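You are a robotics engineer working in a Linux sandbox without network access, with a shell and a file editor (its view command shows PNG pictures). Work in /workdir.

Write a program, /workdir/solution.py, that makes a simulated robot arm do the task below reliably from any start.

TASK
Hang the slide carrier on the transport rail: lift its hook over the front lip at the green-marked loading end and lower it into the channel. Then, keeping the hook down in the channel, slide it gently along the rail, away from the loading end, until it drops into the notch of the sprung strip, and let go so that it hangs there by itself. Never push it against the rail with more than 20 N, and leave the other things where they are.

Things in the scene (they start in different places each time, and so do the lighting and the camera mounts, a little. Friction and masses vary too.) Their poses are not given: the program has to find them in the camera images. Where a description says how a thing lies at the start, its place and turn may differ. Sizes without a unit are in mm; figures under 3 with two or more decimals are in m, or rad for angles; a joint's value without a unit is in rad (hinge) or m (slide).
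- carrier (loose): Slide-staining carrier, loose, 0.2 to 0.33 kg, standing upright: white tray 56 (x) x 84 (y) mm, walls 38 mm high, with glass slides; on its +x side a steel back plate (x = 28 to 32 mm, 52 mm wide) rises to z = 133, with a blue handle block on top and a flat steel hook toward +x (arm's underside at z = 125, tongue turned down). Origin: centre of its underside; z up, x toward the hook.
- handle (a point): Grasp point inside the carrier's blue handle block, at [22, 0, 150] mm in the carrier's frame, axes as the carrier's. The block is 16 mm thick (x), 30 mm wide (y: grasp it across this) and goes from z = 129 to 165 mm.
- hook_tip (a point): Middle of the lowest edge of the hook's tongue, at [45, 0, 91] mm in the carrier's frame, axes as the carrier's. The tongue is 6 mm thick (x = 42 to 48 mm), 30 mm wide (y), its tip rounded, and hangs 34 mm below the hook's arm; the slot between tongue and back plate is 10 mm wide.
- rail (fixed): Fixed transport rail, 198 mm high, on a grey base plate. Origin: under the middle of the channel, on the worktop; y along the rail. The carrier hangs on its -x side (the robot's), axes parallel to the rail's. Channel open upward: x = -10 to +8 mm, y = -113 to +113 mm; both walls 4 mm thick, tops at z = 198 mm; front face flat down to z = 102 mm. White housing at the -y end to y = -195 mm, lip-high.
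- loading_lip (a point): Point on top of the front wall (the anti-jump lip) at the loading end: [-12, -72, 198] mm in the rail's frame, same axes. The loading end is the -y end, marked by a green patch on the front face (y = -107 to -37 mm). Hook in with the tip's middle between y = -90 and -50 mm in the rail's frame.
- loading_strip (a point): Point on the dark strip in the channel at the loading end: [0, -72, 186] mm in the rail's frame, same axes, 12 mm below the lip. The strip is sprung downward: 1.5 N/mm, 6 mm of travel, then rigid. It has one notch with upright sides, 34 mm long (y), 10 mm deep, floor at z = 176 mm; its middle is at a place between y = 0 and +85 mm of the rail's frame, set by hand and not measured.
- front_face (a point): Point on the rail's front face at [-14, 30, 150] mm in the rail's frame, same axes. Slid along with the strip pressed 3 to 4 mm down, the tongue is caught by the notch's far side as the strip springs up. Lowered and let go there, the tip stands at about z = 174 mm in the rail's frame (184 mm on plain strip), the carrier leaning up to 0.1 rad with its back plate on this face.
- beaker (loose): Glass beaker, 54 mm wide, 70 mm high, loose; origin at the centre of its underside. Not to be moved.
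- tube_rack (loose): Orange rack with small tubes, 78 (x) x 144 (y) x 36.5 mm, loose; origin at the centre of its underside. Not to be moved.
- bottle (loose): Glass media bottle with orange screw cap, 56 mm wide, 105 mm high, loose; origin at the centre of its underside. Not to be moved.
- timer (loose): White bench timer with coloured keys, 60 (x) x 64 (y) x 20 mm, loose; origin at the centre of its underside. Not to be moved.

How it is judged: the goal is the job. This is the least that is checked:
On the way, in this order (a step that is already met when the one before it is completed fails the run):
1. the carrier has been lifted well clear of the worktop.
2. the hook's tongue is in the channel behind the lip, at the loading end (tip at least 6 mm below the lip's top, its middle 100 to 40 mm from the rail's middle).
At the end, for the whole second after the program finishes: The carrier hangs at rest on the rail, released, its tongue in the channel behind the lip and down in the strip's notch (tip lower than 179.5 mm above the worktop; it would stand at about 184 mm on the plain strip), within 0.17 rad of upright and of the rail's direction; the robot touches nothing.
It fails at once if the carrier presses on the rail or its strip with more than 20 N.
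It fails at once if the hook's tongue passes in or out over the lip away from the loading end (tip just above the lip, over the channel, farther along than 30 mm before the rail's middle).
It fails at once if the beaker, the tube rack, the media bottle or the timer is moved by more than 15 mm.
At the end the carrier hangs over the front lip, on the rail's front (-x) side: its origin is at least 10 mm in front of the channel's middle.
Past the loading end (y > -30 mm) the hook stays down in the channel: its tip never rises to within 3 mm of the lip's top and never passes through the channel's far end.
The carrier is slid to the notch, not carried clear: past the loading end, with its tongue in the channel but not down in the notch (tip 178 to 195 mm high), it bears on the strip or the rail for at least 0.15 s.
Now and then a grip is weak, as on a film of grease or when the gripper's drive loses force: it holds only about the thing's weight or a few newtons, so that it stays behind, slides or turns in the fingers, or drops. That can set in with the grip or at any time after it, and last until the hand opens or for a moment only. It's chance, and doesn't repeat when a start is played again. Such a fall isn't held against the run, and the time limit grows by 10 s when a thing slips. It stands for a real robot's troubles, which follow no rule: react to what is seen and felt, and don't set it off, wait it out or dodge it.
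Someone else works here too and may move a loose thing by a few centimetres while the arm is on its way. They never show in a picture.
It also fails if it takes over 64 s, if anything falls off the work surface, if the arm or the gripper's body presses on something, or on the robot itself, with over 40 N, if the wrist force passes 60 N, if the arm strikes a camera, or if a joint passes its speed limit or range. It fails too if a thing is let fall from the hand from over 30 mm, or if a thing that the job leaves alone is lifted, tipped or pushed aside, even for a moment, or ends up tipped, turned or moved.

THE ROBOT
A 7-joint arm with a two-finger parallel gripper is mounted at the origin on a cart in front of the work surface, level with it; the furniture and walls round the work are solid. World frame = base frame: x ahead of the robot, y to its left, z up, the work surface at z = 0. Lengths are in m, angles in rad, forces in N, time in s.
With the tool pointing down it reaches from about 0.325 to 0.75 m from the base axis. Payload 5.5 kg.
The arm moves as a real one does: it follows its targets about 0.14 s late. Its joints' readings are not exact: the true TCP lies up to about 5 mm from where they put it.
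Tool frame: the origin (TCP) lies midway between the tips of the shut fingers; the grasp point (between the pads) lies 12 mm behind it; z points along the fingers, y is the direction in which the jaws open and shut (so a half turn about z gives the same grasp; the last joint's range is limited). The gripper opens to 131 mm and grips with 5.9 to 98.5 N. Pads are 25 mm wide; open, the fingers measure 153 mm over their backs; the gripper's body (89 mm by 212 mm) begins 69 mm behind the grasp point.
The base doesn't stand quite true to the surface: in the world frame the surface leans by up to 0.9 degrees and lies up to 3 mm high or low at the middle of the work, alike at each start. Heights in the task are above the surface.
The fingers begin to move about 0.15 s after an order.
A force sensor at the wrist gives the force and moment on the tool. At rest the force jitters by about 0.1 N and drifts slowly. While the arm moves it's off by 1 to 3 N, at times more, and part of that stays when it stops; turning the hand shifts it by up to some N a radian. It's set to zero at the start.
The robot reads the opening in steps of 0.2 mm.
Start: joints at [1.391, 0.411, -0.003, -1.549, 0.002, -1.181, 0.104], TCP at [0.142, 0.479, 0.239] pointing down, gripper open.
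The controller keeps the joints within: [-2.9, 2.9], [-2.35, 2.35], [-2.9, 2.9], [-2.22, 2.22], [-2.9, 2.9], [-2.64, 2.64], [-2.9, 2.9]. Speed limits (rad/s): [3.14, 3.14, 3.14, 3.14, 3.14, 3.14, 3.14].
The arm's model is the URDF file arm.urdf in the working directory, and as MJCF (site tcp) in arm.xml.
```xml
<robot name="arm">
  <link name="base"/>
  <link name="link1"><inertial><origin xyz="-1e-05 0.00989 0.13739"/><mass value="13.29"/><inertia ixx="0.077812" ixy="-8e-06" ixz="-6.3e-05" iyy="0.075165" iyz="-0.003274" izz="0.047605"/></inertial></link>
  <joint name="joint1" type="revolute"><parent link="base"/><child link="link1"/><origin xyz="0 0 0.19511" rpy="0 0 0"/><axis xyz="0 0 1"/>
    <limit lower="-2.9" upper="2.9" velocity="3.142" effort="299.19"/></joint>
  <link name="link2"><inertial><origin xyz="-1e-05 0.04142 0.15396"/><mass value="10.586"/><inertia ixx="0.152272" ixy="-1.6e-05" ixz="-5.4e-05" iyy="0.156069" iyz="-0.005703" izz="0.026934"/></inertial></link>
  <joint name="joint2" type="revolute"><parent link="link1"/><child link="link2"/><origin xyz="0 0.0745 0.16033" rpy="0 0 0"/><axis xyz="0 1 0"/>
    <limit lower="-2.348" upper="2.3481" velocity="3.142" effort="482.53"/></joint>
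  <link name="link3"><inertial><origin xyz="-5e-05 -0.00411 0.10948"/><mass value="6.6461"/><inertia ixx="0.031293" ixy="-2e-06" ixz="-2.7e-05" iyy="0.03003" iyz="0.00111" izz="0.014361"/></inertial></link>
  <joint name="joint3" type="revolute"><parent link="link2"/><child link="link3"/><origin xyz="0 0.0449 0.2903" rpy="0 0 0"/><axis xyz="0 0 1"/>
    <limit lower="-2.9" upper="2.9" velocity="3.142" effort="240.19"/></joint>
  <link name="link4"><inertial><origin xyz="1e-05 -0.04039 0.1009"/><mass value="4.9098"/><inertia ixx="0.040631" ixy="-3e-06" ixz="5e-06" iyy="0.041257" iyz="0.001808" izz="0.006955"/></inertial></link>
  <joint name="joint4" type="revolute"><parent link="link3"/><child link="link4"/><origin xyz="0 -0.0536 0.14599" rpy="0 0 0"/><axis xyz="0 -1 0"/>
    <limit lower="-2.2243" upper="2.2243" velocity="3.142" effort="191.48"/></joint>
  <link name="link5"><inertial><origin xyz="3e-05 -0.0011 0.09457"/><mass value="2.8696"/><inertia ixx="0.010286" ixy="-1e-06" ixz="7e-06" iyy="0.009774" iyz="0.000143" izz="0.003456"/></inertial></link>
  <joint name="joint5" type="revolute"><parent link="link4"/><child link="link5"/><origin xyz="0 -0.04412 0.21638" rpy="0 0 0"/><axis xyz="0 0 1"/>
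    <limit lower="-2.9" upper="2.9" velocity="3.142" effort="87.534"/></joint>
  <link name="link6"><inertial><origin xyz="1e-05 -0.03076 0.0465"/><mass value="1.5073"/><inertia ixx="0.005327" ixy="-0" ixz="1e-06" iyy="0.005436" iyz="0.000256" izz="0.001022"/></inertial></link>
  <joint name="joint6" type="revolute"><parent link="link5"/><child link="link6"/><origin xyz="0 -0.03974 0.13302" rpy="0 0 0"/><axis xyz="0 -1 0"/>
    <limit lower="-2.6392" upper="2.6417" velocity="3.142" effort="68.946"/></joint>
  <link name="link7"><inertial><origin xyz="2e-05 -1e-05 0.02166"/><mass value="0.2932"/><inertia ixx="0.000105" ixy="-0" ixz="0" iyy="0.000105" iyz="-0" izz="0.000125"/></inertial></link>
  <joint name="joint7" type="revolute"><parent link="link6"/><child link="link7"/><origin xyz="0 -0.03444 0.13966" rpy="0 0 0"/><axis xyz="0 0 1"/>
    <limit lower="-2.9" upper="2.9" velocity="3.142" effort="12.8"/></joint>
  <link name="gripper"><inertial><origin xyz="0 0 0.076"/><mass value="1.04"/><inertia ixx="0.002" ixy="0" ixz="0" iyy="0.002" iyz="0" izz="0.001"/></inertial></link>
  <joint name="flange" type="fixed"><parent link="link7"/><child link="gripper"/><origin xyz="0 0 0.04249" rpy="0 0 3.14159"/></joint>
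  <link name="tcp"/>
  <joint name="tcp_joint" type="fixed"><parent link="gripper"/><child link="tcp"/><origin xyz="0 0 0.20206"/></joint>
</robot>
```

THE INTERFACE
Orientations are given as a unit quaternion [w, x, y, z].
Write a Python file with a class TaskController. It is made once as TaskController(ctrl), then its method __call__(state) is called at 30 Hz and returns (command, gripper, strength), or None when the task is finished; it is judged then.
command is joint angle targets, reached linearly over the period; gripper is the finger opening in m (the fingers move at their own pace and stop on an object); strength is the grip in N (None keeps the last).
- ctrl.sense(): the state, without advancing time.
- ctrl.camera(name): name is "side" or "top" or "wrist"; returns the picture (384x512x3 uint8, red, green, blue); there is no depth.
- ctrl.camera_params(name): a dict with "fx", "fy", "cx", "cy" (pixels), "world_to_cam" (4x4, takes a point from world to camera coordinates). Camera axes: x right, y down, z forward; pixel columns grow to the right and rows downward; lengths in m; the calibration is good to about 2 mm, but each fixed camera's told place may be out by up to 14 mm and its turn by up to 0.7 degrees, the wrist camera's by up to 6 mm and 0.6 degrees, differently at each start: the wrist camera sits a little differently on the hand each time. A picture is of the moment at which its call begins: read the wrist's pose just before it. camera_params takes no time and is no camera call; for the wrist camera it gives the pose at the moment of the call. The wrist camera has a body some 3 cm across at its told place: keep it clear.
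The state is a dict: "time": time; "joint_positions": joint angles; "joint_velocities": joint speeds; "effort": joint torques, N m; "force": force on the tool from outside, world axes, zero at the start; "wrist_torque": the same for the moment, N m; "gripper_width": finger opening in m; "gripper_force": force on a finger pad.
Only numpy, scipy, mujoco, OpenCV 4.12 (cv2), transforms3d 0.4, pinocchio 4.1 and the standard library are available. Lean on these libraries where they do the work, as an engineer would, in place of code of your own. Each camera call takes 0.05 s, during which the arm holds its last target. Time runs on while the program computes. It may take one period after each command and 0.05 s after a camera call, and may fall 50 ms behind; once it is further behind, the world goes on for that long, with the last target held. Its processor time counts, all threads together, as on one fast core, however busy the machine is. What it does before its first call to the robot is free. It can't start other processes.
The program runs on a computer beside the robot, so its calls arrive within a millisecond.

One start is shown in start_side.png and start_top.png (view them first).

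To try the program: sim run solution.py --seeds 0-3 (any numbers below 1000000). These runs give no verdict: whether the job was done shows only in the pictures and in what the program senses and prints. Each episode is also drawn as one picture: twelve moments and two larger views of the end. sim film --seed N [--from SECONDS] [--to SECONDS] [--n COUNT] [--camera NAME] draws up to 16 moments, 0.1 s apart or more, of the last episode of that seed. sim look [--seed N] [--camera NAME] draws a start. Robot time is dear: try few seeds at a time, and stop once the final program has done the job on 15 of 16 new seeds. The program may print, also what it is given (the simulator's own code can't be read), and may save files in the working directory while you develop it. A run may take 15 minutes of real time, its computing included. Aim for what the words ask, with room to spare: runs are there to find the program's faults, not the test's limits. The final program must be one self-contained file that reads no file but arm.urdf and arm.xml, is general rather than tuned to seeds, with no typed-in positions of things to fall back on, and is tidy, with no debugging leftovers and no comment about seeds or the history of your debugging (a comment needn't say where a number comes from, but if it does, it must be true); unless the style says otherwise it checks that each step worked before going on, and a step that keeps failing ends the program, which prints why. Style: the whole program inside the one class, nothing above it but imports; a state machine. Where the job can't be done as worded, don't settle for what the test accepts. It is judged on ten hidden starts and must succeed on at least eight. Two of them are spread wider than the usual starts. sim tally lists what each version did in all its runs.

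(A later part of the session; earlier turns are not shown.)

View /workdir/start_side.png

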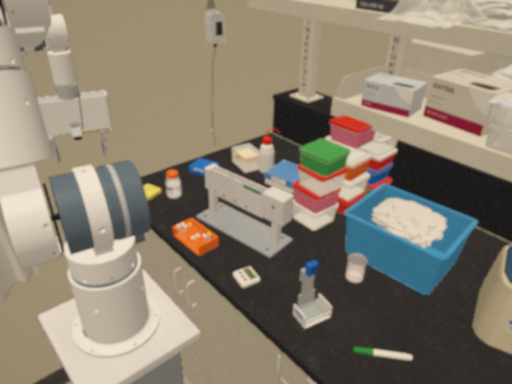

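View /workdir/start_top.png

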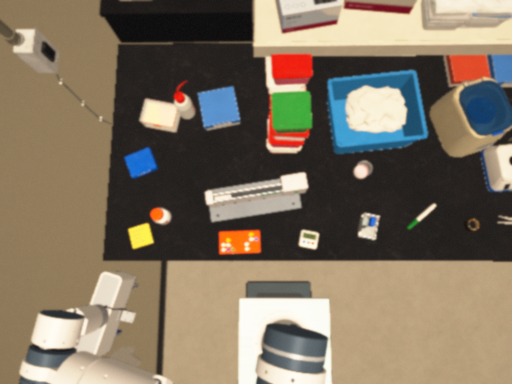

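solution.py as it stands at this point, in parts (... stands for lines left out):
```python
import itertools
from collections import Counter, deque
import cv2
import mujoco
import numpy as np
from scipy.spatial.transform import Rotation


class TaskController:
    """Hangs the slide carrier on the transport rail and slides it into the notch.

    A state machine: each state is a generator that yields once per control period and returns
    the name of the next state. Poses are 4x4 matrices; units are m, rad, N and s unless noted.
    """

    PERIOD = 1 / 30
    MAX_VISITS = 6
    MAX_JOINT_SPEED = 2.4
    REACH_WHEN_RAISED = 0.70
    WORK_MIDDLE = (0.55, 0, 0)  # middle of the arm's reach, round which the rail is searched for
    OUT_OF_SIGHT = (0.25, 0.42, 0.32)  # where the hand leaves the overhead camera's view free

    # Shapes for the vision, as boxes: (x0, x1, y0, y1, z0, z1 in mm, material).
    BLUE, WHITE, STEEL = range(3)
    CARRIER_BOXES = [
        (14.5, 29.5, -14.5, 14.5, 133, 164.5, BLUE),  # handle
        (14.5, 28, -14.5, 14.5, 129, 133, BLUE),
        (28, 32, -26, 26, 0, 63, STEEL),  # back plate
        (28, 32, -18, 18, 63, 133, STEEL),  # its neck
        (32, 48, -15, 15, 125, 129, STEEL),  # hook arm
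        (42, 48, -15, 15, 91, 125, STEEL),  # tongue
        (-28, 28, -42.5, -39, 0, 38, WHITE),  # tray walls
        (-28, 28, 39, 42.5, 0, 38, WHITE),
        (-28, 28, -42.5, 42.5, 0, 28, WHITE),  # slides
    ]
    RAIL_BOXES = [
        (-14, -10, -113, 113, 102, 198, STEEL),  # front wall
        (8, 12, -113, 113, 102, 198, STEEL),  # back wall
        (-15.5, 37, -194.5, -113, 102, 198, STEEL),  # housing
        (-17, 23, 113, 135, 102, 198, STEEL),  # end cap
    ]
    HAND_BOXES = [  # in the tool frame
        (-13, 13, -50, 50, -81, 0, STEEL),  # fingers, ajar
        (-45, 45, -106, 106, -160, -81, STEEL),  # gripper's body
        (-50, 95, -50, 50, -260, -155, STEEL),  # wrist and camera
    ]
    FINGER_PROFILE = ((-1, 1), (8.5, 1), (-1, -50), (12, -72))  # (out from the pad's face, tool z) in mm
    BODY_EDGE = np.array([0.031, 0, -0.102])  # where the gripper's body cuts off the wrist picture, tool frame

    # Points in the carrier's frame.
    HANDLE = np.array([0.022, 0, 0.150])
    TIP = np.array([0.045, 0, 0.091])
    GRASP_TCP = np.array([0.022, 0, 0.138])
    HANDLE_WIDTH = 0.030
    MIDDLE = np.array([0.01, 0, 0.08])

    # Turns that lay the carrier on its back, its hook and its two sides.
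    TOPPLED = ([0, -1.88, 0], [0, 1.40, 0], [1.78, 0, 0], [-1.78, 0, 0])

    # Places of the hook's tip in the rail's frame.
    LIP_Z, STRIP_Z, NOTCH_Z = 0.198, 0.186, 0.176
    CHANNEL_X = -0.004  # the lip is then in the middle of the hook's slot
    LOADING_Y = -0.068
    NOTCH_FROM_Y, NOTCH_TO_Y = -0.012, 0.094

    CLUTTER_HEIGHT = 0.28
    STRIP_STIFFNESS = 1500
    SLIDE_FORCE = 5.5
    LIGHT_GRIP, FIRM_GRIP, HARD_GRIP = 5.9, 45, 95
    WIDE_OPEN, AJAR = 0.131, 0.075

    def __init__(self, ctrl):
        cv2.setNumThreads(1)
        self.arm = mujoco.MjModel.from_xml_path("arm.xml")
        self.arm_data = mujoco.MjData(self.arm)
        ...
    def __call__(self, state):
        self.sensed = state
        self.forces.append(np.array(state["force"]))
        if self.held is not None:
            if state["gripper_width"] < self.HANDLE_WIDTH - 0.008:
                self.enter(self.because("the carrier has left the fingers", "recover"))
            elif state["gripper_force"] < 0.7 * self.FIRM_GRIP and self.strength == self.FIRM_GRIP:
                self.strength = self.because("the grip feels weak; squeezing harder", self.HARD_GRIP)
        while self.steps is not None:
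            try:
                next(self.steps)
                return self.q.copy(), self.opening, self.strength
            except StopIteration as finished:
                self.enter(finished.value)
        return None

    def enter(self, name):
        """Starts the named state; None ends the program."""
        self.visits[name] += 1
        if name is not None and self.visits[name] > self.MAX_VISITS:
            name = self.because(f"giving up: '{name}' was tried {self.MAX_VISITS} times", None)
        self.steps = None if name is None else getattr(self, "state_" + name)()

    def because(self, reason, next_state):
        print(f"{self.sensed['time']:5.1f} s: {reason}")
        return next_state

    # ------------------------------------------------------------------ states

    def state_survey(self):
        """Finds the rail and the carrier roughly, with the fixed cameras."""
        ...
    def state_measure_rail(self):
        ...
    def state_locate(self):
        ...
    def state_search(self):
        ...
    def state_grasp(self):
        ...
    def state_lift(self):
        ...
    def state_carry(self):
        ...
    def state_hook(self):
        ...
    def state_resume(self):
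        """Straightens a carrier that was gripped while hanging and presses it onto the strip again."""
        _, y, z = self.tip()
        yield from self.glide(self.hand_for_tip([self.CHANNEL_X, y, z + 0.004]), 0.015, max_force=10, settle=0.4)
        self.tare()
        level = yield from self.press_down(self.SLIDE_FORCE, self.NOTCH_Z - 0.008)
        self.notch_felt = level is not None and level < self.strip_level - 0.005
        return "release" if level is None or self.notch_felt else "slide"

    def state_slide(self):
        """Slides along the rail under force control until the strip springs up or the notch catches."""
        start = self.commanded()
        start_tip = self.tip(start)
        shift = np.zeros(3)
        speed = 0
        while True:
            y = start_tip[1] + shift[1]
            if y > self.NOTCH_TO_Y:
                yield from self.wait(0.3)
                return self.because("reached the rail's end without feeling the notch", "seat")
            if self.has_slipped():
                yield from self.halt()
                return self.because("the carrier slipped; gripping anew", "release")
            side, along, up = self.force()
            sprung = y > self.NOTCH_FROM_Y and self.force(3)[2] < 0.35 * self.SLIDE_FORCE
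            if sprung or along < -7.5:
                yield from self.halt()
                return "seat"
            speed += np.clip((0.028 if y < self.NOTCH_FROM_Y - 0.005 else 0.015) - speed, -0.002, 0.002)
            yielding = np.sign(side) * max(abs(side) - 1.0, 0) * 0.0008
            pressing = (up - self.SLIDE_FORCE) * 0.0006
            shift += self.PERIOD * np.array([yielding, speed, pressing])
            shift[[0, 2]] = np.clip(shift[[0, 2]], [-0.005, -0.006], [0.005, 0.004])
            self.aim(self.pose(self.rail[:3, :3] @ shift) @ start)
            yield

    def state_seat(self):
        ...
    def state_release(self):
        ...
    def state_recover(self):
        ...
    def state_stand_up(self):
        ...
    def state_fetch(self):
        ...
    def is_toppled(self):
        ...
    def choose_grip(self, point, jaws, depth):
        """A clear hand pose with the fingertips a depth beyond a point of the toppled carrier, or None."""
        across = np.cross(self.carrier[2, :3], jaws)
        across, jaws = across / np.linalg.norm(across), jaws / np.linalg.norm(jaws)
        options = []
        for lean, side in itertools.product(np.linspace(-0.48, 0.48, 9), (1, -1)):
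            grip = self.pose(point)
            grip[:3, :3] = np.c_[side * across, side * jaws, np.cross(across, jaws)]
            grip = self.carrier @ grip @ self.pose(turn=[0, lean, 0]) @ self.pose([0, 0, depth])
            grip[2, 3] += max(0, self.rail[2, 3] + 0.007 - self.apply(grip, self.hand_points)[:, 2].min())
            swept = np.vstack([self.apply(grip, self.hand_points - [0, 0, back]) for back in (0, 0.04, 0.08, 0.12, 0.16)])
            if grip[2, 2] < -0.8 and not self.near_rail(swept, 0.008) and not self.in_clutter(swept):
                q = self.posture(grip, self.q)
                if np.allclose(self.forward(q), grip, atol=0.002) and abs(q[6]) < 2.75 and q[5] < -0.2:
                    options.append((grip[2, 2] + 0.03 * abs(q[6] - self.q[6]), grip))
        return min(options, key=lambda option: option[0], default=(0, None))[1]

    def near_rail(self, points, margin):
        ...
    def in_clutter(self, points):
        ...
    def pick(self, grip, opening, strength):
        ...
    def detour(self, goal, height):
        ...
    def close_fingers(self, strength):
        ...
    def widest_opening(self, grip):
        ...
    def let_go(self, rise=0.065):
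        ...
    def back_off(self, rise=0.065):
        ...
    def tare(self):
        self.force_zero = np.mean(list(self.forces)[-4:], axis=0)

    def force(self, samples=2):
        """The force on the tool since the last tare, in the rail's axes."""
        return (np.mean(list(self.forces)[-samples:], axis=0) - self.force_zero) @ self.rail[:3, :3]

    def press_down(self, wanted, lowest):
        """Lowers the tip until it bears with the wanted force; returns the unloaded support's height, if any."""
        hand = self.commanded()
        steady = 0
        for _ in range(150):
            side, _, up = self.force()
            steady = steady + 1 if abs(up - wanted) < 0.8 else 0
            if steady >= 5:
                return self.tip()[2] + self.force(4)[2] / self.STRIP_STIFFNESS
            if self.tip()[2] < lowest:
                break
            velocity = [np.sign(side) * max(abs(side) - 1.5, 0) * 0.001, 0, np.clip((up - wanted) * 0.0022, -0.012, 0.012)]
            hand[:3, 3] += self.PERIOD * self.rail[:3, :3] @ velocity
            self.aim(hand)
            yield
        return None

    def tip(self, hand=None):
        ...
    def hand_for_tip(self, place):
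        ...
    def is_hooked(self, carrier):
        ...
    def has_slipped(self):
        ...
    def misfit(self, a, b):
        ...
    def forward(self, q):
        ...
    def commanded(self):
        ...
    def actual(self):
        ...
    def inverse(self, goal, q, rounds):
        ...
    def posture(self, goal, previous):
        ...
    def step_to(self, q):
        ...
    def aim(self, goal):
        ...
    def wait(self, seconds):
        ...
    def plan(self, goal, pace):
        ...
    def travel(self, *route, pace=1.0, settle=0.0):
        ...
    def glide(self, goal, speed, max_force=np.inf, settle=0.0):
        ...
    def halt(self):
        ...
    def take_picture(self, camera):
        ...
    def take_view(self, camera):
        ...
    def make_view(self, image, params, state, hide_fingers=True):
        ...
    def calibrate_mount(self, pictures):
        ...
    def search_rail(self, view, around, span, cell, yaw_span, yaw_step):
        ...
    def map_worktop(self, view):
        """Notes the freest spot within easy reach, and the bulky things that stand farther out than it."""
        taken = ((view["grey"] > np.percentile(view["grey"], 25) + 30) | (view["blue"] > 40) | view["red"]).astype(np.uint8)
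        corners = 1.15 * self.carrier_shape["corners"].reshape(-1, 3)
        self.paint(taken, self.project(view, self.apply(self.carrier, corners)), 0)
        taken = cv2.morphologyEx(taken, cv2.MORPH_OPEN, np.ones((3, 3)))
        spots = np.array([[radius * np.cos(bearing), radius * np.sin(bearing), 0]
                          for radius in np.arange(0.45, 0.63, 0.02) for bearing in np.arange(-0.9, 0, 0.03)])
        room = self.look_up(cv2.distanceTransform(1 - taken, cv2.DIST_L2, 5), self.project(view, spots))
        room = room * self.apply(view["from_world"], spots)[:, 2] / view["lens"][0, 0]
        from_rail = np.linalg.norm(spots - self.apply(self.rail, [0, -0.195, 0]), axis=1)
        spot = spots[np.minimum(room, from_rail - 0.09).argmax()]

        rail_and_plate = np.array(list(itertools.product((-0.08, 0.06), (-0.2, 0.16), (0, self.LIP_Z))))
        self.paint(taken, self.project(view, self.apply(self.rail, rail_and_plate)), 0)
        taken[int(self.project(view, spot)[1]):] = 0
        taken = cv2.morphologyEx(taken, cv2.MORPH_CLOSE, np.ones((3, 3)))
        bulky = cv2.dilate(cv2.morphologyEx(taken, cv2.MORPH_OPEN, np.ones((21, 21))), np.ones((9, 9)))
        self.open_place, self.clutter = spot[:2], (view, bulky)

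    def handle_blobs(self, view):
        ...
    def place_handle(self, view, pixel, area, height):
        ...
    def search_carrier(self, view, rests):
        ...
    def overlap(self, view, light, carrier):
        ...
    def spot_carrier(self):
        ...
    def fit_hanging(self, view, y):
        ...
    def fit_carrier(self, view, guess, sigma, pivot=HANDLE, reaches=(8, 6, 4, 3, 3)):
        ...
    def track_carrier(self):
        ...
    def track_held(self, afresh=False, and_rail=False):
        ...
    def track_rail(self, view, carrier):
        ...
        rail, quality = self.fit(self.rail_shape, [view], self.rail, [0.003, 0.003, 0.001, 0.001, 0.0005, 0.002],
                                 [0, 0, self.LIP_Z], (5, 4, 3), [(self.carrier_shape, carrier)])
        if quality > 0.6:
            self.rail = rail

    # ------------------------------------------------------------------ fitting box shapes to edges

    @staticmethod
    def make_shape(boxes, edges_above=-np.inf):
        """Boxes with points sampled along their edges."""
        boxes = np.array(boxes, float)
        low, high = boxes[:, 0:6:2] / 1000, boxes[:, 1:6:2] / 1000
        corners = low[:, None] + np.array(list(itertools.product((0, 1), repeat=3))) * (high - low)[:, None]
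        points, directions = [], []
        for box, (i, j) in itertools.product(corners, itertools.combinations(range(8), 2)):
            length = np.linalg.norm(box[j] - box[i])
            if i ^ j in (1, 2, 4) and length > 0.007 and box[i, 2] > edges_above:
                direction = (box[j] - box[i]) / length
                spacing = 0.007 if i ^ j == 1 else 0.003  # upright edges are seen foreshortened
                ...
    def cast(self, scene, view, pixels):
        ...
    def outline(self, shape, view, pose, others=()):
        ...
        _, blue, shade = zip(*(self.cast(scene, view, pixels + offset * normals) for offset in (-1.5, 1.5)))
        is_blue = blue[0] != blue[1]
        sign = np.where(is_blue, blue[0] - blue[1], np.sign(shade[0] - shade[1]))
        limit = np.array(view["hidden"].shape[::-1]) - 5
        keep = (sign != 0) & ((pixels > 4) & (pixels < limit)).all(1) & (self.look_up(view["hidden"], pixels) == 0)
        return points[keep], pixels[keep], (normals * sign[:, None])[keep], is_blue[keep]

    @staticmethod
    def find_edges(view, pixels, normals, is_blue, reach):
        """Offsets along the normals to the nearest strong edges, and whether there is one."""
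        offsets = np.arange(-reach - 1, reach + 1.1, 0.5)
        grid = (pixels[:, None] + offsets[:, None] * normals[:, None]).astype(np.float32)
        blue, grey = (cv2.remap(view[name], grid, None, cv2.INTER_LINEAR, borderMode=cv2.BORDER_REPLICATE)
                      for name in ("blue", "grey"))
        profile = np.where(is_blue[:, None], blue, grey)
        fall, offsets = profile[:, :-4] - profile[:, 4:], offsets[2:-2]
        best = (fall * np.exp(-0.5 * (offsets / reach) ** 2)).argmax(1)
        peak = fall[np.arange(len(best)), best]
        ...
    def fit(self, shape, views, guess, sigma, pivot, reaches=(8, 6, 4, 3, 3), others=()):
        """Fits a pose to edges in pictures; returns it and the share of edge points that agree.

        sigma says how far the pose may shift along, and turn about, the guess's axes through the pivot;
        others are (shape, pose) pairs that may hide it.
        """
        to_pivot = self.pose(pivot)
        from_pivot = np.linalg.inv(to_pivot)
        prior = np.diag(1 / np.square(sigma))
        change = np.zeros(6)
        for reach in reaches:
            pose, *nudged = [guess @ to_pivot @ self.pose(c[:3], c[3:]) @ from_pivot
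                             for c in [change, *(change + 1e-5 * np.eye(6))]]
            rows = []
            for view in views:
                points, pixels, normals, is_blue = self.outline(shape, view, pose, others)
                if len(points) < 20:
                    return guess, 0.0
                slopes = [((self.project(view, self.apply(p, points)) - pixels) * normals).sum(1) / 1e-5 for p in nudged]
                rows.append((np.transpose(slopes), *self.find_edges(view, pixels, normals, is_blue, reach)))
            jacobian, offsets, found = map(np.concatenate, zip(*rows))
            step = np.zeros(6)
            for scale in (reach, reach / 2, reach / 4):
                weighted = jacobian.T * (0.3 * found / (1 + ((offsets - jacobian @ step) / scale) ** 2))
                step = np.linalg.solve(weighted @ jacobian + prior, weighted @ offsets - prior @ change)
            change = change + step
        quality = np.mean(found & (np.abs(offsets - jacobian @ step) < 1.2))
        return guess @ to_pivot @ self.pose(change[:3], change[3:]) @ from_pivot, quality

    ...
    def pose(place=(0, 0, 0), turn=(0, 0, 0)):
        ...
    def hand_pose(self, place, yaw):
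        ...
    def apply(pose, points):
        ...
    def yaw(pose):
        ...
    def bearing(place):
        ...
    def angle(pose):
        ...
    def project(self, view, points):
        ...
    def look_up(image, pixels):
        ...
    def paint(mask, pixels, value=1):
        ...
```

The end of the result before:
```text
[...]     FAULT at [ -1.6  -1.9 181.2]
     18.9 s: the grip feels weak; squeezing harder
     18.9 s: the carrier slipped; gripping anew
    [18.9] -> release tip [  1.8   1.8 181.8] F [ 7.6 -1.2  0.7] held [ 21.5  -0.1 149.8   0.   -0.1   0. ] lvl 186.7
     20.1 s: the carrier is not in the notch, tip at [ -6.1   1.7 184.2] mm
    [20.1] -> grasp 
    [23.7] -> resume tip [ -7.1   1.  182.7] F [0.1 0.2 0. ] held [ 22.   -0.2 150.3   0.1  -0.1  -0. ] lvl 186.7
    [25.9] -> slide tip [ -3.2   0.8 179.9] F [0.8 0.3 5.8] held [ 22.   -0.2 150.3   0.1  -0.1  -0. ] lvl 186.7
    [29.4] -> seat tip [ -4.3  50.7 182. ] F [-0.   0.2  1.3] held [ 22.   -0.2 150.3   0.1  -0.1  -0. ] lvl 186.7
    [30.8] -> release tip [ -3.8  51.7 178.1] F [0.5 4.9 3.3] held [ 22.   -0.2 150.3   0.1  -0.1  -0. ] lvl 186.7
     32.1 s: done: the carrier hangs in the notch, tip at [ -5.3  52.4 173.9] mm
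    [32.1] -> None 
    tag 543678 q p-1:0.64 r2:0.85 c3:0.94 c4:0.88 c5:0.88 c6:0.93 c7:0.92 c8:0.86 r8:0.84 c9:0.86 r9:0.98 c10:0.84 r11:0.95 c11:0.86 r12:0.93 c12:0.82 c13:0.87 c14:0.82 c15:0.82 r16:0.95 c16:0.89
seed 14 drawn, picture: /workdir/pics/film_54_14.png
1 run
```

```bash
cd /workdir; dev/py "trace(543678,28.9,31.2,1)"; sed -n 520,1000p solution.py | grep -n "" | sed -n 1,130p | cut -d: -f2-
```

```text
28.92 slide [ 0.08 -0.85  3.98] [ -4.47  43.11 180.83] w 29.8 g 45.0 [-0.22 -0.17 -0.01]
28.95 slide [-0.23 -0.72  3.57] [ -4.46  43.73 181.12] w 29.8 g 45.0 [-0.19 -0.16 -0.02]
28.98 slide [-0.04 -0.56  3.23] [ -4.46  44.32 181.34] w 29.8 g 45.0 [-0.18 -0.15 -0.02]
29.02 slide [-0.08 -0.67  2.85] [ -4.45  44.88 181.52] w 29.8 g 45.0 [-0.16 -0.14 -0.01]
29.05 slide [-0.24 -0.41  2.95] [ -4.43  45.42 181.67] w 29.8 g 45.0 [-0.16 -0.12 -0.01]
29.08 slide [-0.39 -0.53  2.59] [ -4.41  45.96 181.77] w 29.8 g 45.0 [-0.14 -0.12 -0.01]
29.12 slide [ 0.1  -0.25  2.38] [ -4.37  46.5  181.86] w 29.8 g 45.0 [-0.13 -0.12 -0.01]
29.15 slide [-0.13 -0.65  2.6 ] [ -4.35  47.01 181.92] w 29.8 g 45.0 [-0.14 -0.12 -0.02]
29.18 slide [ 0.19 -0.77  2.4 ] [ -4.34  47.52 181.97] w 29.8 g 45.0 [-0.14 -0.12 -0.01]
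29.22 slide [ 0.24 -0.68  2.31] [ -4.33  48.03 182.  ] w 29.8 g 45.0 [-0.13 -0.11 -0.02]
29.25 slide [-0.1  -0.43  2.19] [ -4.32  48.54 182.02] w 29.8 g 45.0 [-0.13 -0.11 -0.01]
29.28 slide [ 0.25 -0.56  2.05] [ -4.31  49.05 182.03] w 29.8 g 45.0 [-0.11 -0.11 -0.01]
29.32 slide [ 0.11 -0.71  1.84] [ -4.32  49.55 182.03] w 29.8 g 45.0 [-0.12 -0.11 -0.  ]
29.35 slide [-0.01  0.08  1.75] [ -4.32  50.11 182.02] w 29.8 g 45.0 [ 0.01 -0.08  0.  ]
29.38 seat [-0.08  0.31  0.89] [ -4.34  50.71 181.98] w 29.8 g 45.0 [ 0.1  -0.05 -0.  ]
29.42 seat [0.3  0.39 0.23] [ -4.39  51.29 181.92] w 29.8 g 45.0 [ 0.12 -0.04  0.01]
29.45 seat [-0.17  0.67  0.11] [ -4.44  51.67 181.88] w 29.8 g 45.0 [ 0.16 -0.    0.  ]
29.48 seat [0.   0.64 0.45] [ -4.41  51.59 181.89] w 29.8 g 45.0 [ 0.21 -0.    0.02]
29.52 seat [0.25 0.29 0.76] [ -4.37  51.28 181.93] w 29.8 g 45.0 [ 0.14 -0.07  0.02]
29.55 seat [-0.05 -0.28  0.86] [ -4.41  51.2  181.95] w 29.8 g 45.0 [ 0.05 -0.04  0.  ]
29.58 seat [0.   0.1  0.57] [ -4.44  51.39 181.92] w 29.8 g 45.0 [ 0.09 -0.01  0.01]
29.62 seat [0.02 0.68 0.46] [ -4.42  51.53 181.89] w 29.8 g 45.0 [0.19 0.   0.01]
29.65 seat [-0.02  0.73  0.32] [ -4.41  51.47 181.89] w 29.8 g 45.0 [ 0.2  -0.03  0.02]
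29.68 seat [0.14 0.5  0.72] [ -4.41  51.35 181.92] w 29.8 g 45.0 [ 0.13 -0.03  0.01]
29.72 seat [0.12 0.34 0.62] [ -4.4   51.32 181.95] w 29.8 g 45.0 [ 0.07 -0.03  0.02]
29.75 seat [0.11 0.22 0.61] [ -4.4   51.38 181.93] w 29.8 g 45.0 [ 0.11 -0.04  0.01]
29.78 seat [0.1  0.47 0.56] [ -4.4   51.42 181.91] w 29.8 g 45.0 [ 0.13 -0.04  0.02]
29.82 seat [0.14 0.55 0.34] [ -4.4   51.43 181.91] w 29.8 g 45.0 [ 0.18 -0.03  0.02]
29.85 seat [0.14 0.49 0.69] [ -4.41  51.42 181.91] w 29.8 g 45.0 [ 0.18 -0.03  0.02]
29.88 seat [0.34 0.4  0.66] [ -4.55  51.4  181.83] w 29.8 g 45.0 [ 0.17 -0.09  0.03]
29.92 seat [-0.06  0.57  0.74] [ -4.84  51.38 181.67] w 29.8 g 45.0 [ 0.2  -0.04  0.02]
29.95 seat [-0.06  0.65  0.9 ] [ -5.09  51.37 181.52] w 29.8 g 45.0 [0.22 0.   0.02]
29.98 seat [-0.42  0.94  0.96] [ -5.27  51.38 181.39] w 29.8 g 45.0 [0.25 0.08 0.02]
30.02 seat [-0.59  1.26  0.82] [ -5.19  51.44 181.28] w 29.8 g 45.0 [0.31 0.11 0.02]
30.05 seat [-0.16  1.3   0.83] [ -4.96  51.49 181.2 ] w 29.8 g 45.0 [0.31 0.07 0.02]
30.08 seat [-0.25  1.37  0.9 ] [ -4.74  51.51 181.13] w 29.8 g 45.0 [0.36 0.08 0.02]
30.12 seat [-0.34  1.39  1.04] [ -4.61  51.52 181.07] w 29.8 g 45.0 [0.36 0.1  0.03]
30.15 seat [-0.17  1.38  1.09] [ -4.48  51.54 181.  ] w 29.8 g 45.0 [0.36 0.09 0.02]
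30.18 seat [-0.3   1.3   1.18] [ -4.36  51.58 180.94] w 29.8 g 45.0 [0.38 0.08 0.02]
30.22 seat [-0.32  1.53  1.09] [ -4.27  51.6  180.85] w 29.8 g 45.0 [0.41 0.09 0.04]
30.25 seat [-0.27  1.4   1.09] [ -4.18  51.62 180.78] w 29.8 g 45.0 [0.42 0.09 0.04]
30.28 seat [-0.19  1.53  1.04] [ -4.11  51.65 180.71] w 29.8 g 45.0 [0.44 0.09 0.04]
30.32 seat [-0.3   1.74  1.13] [ -4.03  51.67 180.65] w 29.8 g 45.0 [0.46 0.11 0.04]
30.35 seat [-0.14  1.92  0.99] [ -3.97  51.69 180.57] w 29.8 g 45.0 [0.48 0.11 0.04]
30.38 seat [-0.29  1.92  1.22] [ -3.9   51.71 180.5 ] w 29.8 g 45.0 [0.51 0.1  0.05]
30.42 seat [-0.31  1.96  1.27] [ -3.86  51.74 180.44] w 29.8 g 45.0 [0.54 0.1  0.05]
30.45 seat [-0.45  2.21  1.24] [ -3.8   51.75 180.36] w 29.8 g 45.0 [0.6  0.13 0.06]
30.48 seat [-0.58  2.64  1.6 ] [ -3.76  51.71 180.26] w 29.8 g 45.0 [0.74 0.18 0.04]
30.52 seat [-0.19  2.88  1.85] [ -3.75  51.69 180.02] w 29.8 g 45.0 [0.82 0.17 0.06]
30.55 seat [0.06 3.49 1.53] [ -3.71  51.72 179.67] w 29.8 g 45.0 [0.99 0.12 0.09]
30.58 seat [0.16 3.71 1.89] [ -3.7   51.77 179.31] w 29.8 g 45.0 [1.09 0.13 0.09]
30.62 seat [0.13 4.03 2.2 ] [ -3.72  51.76 179.01] w 29.8 g 45.0 [1.14 0.12 0.09]
30.65 seat [0.19 4.34 2.6 ] [ -3.74  51.73 178.75] w 29.8 g 45.0 [1.23 0.12 0.11]
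30.68 seat [0.24 4.33 2.95] [ -3.74  51.72 178.53] w 29.8 g 45.0 [1.25 0.1  0.11]
30.72 seat [0.4  4.63 3.19] [ -3.76  51.71 178.33] w 29.8 g 45.0 [1.29 0.09 0.12]
30.75 seat [0.34 4.87 3.18] [ -3.78  51.69 178.18] w 29.8 g 45.0 [1.35 0.08 0.12]
30.78 release [0.58 4.89 3.37] [0. 0. 0.] w 29.8 g 45.0 [1.38 0.06 0.12]
30.87 release [0.45 5.23 3.78] [0. 0. 0.] w 29.8 g 45.0 [1.44 0.02 0.12]
30.90 release [0.48 5.3  3.94] [0. 0. 0.] w 29.8 g 45.0 [1.45 0.04 0.12]
30.93 release [0.51 5.28 3.92] [0. 0. 0.] w 29.8 g 45.0 [1.47 0.05 0.13]
30.97 release [0.41 5.2  4.04] [0. 0. 0.] w 29.8 g 45.0 [1.47 0.06 0.12]
31.00 release [0.07 2.25 3.88] [0. 0. 0.] w 30.7 g 0.7 [ 0.37  0.13 -0.04]
31.03 release [-0.38  0.48  1.88] [0. 0. 0.] w 34.9 g 0.0 [0.07 0.02 0.  ]
31.07 release [-0.16 -0.97  2.19] [0. 0. 0.] w 40.9 g 0.0 [-0.1  -0.04 -0.  ]
31.10 release [-0.11 -0.36  2.27] [0. 0. 0.] w 47.9 g 0.0 [-0.05 -0.03  0.01]
31.13 release [-0.29  0.59  2.24] [0. 0. 0.] w 53.9 g 0.0 [ 0.03 -0.01 -0.  ]
31.17 release [0.18 0.07 2.52] [0. 0. 0.] w 57.0 g 0.0 [ 0.01 -0.04 -0.  ]
31.20 release [ 0.08 -0.15  2.18] [0. 0. 0.] w 58.4 g 0.0 [-0.04 -0.04  0.  ]

    def forward(self, q):
        self.arm_data.qpos[:] = q
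        mujoco.mj_kinematics(self.arm, self.arm_data)
        hand = np.eye(4)
        hand[:3, :3], hand[:3, 3] = self.arm_data.site_xmat[0].reshape(3, 3), self.arm_data.site_xpos[0]
        return hand

    def commanded(self):
        return self.forward(self.q)

    def actual(self):
        return self.forward(self.sensed["joint_positions"])

    def inverse(self, goal, q, rounds):
        """Damped least squares within the joint ranges; returns the joints and whether they meet the goal."""
        jacobian = np.zeros((6, 7))
        for _ in range(rounds):
            hand = self.forward(q)
            error = np.r_[goal[:3, 3] - hand[:3, 3], cv2.Rodrigues(goal[:3, :3] @ hand[:3, :3].T)[0].ravel()]
            if np.linalg.norm(error) < 1e-5:
                break
            mujoco.mj_comPos(self.arm, self.arm_data)
            mujoco.mj_jacSite(self.arm, self.arm_data, jacobian[:3], jacobian[3:], 0)
            freedom = np.array([1, 1, 0.03, 1, 0.3, 1, 1])
            for _ in range(2):
                weighted = jacobian * freedom
                step = weighted.T @ np.linalg.solve(weighted @ jacobian.T + 1e-6 * np.eye(6), error)
                freedom = freedom * ~(((q >= self.q_high) & (step > 0)) | ((q <= self.q_low) & (step < 0)))
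            q = np.clip(q + step * min(1, 0.2 / (np.abs(step).max() + 1e-12)), self.q_low, self.q_high)
        return q, np.linalg.norm(error) < 1e-3

    def posture(self, goal, previous):
        """Elbow-up joints for a hand pose, which is drawn towards the base if it is out of reach."""
        goal = goal.copy()
        bearing = self.bearing(goal[:2, 3])
        turns = bearing - self.yaw(goal) + 2 * np.pi * np.arange(-1, 2)
        guesses = [np.clip([bearing, 0.5, 0, -1.3, 0, -1.35, turn], self.q_low, self.q_high)
                   for turn in turns if abs(turn) < np.pi + 0.3]
        for _ in range(15):
            solutions = [q for q, reached in (self.inverse(goal, guess, 25) for guess in guesses) if reached]
            if solutions:
                return min(solutions, key=lambda q: abs(q[2]) + abs(q[4]) + 0.12 * abs(q[6] - previous[6]))
            goal[:2, 3] *= 0.985 if np.hypot(*goal[:2, 3]) > 0.5 else 1.03
        return previous

    def step_to(self, q):
        """Sets this period's joint targets, within the speed limit."""
        self.q = self.q + (q - self.q) * min(1, self.MAX_JOINT_SPEED * self.PERIOD / (np.abs(q - self.q).max() + 1e-12))

    def aim(self, goal):
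        """Sets this period's joint targets for a hand pose close to the last one."""
        self.step_to(self.inverse(goal, self.q, rounds=5)[0])

    def wait(self, seconds):
        for _ in range(round(seconds / self.PERIOD)):
            yield

    def plan(self, goal, pace):
        """Joint targets, one for each period, that take the TCP in a straight line to a hand pose."""
        start, end = self.q, self.posture(goal, self.q)
        first, last = self.forward(start)[:3, 3], self.forward(end)[:3, 3]
        effort = np.max(np.abs(end - start) / [1, 1, 1, 1.3, 1.3, 1.3, 1.6])
        seconds = max(0.3, 1.4 * effort / pace, 1.3 * np.sqrt(effort / pace))
        for u in np.linspace(0, 1, int(seconds / self.PERIOD) + 2)[1:]:
            progress = u ** 3 * (10 - 15 * u + 6 * u ** 2)
            q = start + progress * (end - start)
            hand = self.forward(q)
            hand[:3, 3] = first + progress * (last - first)
            yield self.inverse(hand, q, rounds=4)[0]

    def travel(self, *route, pace=1.0, settle=0.0):
        """Makes free moves through the given hand poses."""
        for goal in route:
            for q in self.plan(goal, pace):
                self.step_to(q)
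                yield
        yield from self.wait(settle)

    def glide(self, goal, speed, max_force=np.inf, settle=0.0):
        """Moves the hand straight, at no more than speed; stops and returns False if it meets more than max_force."""
        start = self.commanded()
        shift = goal[:3, 3] - start[:3, 3]
        turn = Rotation.from_matrix(start[:3, :3].T @ goal[:3, :3]).as_rotvec()
        seconds = max(np.linalg.norm(shift) / speed, np.linalg.norm(turn) / 0.4)
        rates = np.convolve(np.ones(int(seconds / self.PERIOD) + 1), np.hanning(10)[1:-1])
        for progress in np.cumsum(rates) / rates.sum():
            if np.linalg.norm(self.force()) > max_force:
                yield from self.halt()
                return False
            self.aim(self.pose(progress * shift) @ start @ self.pose(turn=progress * turn))
            yield
        yield from self.wait(settle)
        return True

    def halt(self):
        """Takes back the lead that the targets have over the arm."""
        goal = np.array(self.sensed["joint_positions"]) + 0.04 * np.array(self.sensed["joint_velocities"])
        steps = int(np.abs(goal - self.q).max() / 0.015) + 1
        for q in np.linspace(self.q, goal, steps + 1)[1:]:
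            self.q = q
            yield

    # ------------------------------------------------------------------ looking for things

    def take_picture(self, camera):
        params = self.ctrl.camera_params(camera)
        state = self.ctrl.sense() if camera == "wrist" else None
        return self.ctrl.camera(camera), params, state

    def take_view(self, camera):
        return self.make_view(*self.take_picture(camera))

    def make_view(self, image, params, state, hide_fingers=True):
        """A picture with its camera model; state is the robot's state for a wrist picture, else None."""
        red, green, blue = cv2.split(image.astype(np.float32))
        view = {
            "lens": np.array([[params["fx"], 0, params["cx"]], [0, params["fy"], params["cy"]], [0, 0, 1]]),
            "from_world": np.array(params["world_to_cam"]),
            "blue": np.clip(blue - red, 0, 110),
            "grey": green,
            "red": red - green > 40,
            "white": np.minimum(np.minimum(red, green), blue),
            # Where the blue channel is overexposed, the handle turns cyan.
            "handle": (blue - red > 45) & (red < 0.65 * blue) & ((blue - green > 0.4 * (blue - red)) | (blue > 235)),
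            "hidden": np.zeros(image.shape[:2], np.uint8),
        }
        if state is not None:
            hand = view["hand"] = self.forward(state["joint_positions"])
            view["from_world"] = view["from_world"] @ hand @ self.mount @ np.linalg.inv(hand)
```

```bash
cd /workdir; python3 - <<'E'
s=open('solution.py').read()
def rep(a,b):
    global s
    assert s.count(a)==1,(a,s.count(a));s=s.replace(a,b)
def between(a,b,new):
    global s
    i=s.index(a);j=s.index(b,i);s=s[:i]+new+s[j:]
between("            sprung = y >","            shift += self.PERIOD",'''            if along < -7.5:
                yield from self.halt()
                return "seat"
            if y > self.NOTCH_FROM_Y and self.force(3)[2] < 0.35 * self.SLIDE_FORCE:
                return "seat"  # the arm's lag carries the tongue on to the middle of the notch
            speed += np.clip((0.028 if y < self.NOTCH_FROM_Y - 0.005 else 0.015) - speed, -0.002, 0.002)
            pressing = (up - self.SLIDE_FORCE) * 0.0009
''')
rep("np.array([yielding, speed, pressing])","np.array([self.give_way(side), speed, pressing])")
rep("            side, _, up = self.force()\n","            side, along, up = self.force()\n")
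rep("            velocity = [np.sign(side) * max(abs(side) - 1.5, 0) * 0.001, 0, np.clip((up - wanted) * 0.0022, -0.012, 0.012)]\n",
"            velocity = [self.give_way(side), self.give_way(along), np.clip((up - wanted) * 0.0022, -0.012, 0.012)]\n")
rep("    def press_down(",'''    @staticmethod
    def give_way(force):
        """The speed at which to yield to an unwanted force."""
        return np.sign(force) * min(max(abs(force) - 1.0, 0) * 0.0008, 0.006)

    def press_down(''')
between("        self.notch_felt = level is not None","    def state_slide",'''        self.notch_felt = level is not None and y > self.NOTCH_FROM_Y and level < self.strip_level - 0.0065
        if level is None or self.notch_felt:
            return "release"
        self.strip_level = level
        return "slide"

''')
rep("""            swept = np.vstack([self.apply(grip, self.hand_points - [0, 0, back]) for back in (0, 0.04, 0.08, 0.12, 0.16)])""",
"""            swept = np.vstack([self.apply(grip, self.hand_points - [0, 0, 0.04 * back]) for back in range(5)])""")
rep('''        taken = ((view["grey"] > np.percentile(view["grey"], 25) + 30) | (view["blue"] > 40) | view["red"]).astype(np.uint8)''',
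'''        bright = view["grey"] > np.percentile(view["grey"], 25) + 30
        taken = (bright | (view["blue"] > 40) | view["red"]).astype(np.uint8)''')
rep('''                slopes = [((self.project(view, self.apply(p, points)) - pixels) * normals).sum(1) / 1e-5 for p in nudged]
                rows.append((np.transpose(slopes), *''','''                moves = [((self.project(view, self.apply(p, points)) - pixels) * normals).sum(1) for p in nudged]
                rows.append((np.transpose(moves) / 1e-5, *''')
rep("""    HANDLE_WIDTH = 0.030
    MIDDLE = np.array([0.01, 0, 0.08])
""","""    MIDDLE = np.array([0.01, 0, 0.08])
""")
rep("    CLUTTER_HEIGHT = 0.28\n    STRIP_STIFFNESS = 1500\n    SLIDE_FORCE = 5.5\n","    HANDLE_WIDTH = 0.030\n    CLUTTER_HEIGHT = 0.28  # bulky things on the worktop are taken to be this high\n    STRIP_STIFFNESS = 1500\n    SLIDE_FORCE = 5.5  # presses the strip 3 to 4 mm down\n")
rep('''                self.strength = self.because("the grip feels weak; squeezing harder", self.HARD_GRIP)''','''                self.report("the grip feels weak; squeezing harder")
                self.strength = self.HARD_GRIP''')
rep('''    def because(self, reason, next_state):
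        print(f"{self.sensed['time']:5.1f} s: {reason}")
''','''    def report(self, message):
        print(f"{self.sensed['time']:5.1f} s: {message}")

    def because(self, reason, next_state):
        self.report(reason)
''')
rep("    the name of the next state. Poses are 4x4 matrices; units are m, rad, N and s unless noted.\n","""    the name of the next state. The usual order is

        survey, measure_rail, locate, grasp, lift, carry, hook, slide, seat, release

    and recover, resume, search, stand_up and fetch deal with a carrier that has slipped or fallen.
    Poses are 4x4 matrices; units are m, rad, N and s unless noted.
""")
rep("the freest spot within easy reach, and","the freest spot to the robot's right, and")
rep("    # Shapes for the vision, as boxes:","    # Shapes for the vision and for clearances, as boxes:")
open('solution.py','w').write(s)
E
awk 'length>120{print FNR": "length}' solution.py; python3 -m pyflakes solution.py 2>&1 | head; sim run solution.py --seeds 100-107 | grep -v drawn
```

```text
seed 100: ran (29.75 s, 0.05 s of it while the program computed)
  peaks (forces smoothed over 0.04 s; joint_speed as a share of its limit): {'wrist_N': 4.35, 'joint_speed': 0.45}
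  printed:
     28.4 s: done: the carrier hangs in the notch, tip at [ -4.7  81.4 174.9] mm
seed 101: ran (28.37 s, 0.07 s of it while the program computed)
  peaks (forces smoothed over 0.04 s; joint_speed as a share of its limit): {'wrist_N': 4.26, 'joint_speed': 0.66}
  printed:
     27.0 s: done: the carrier hangs in the notch, tip at [ -5.9  24.3 172.4] mm
seed 102: ran (29.12 s, 0.06 s of it while the program computed)
  peaks (forces smoothed over 0.04 s; joint_speed as a share of its limit): {'wrist_N': 4.72, 'joint_speed': 0.66}; upsets: ['carrier was moved 26 mm at 4.2 s']
  printed:
     27.8 s: done: the carrier hangs in the notch, tip at [ -6.5  56.8 171.4] mm
seed 103: ran (28.16 s, 0.06 s of it while the program computed)
  peaks (forces smoothed over 0.04 s; joint_speed as a share of its limit): {'wrist_N': 5.17, 'joint_speed': 0.46}; upsets: ['carrier was moved 18 mm at 3.8 s']
  printed:
     26.8 s: done: the carrier hangs in the notch, tip at [ -5.5  71.2 174.4] mm
seed 104: ran (25.8 s, 0.07 s of it while the program computed)
  peaks (forces smoothed over 0.04 s; joint_speed as a share of its limit): {'wrist_N': 4.91, 'joint_speed': 0.44}
  printed:
     24.4 s: done: the carrier hangs in the notch, tip at [ -5.1  32.  173.5] mm
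seed 105: ran (26.2 s, 0.05 s of it while the program computed)
  peaks (forces smoothed over 0.04 s; joint_speed as a share of its limit): {'wrist_N': 5.14, 'joint_speed': 0.45}; upsets: ['carrier was moved 29 mm at 4.6 s']
  printed:
      5.0 s: the carrier is not where it was
     24.9 s: done: the carrier hangs in the notch, tip at [ -5.5  31.8 174.3] mm
seed 106: ran (29.5 s, 0.07 s of it while the program computed)
  peaks (forces smoothed over 0.04 s; joint_speed as a share of its limit): {'wrist_N': 5.13, 'joint_speed': 0.45}
  printed:
     28.1 s: done: the carrier hangs in the notch, tip at [ -5.7  80.6 173.8] mm
seed 107: ran (25.25 s, 0.08 s of it while the program computed)
  peaks (forces smoothed over 0.04 s; joint_speed as a share of its limit): {'wrist_N': 5.16, 'joint_speed': 0.47}
  printed:
     23.9 s: done: the carrier hangs in the notch, tip at [ -5.3  41.3 173.3] mm
8 run
```

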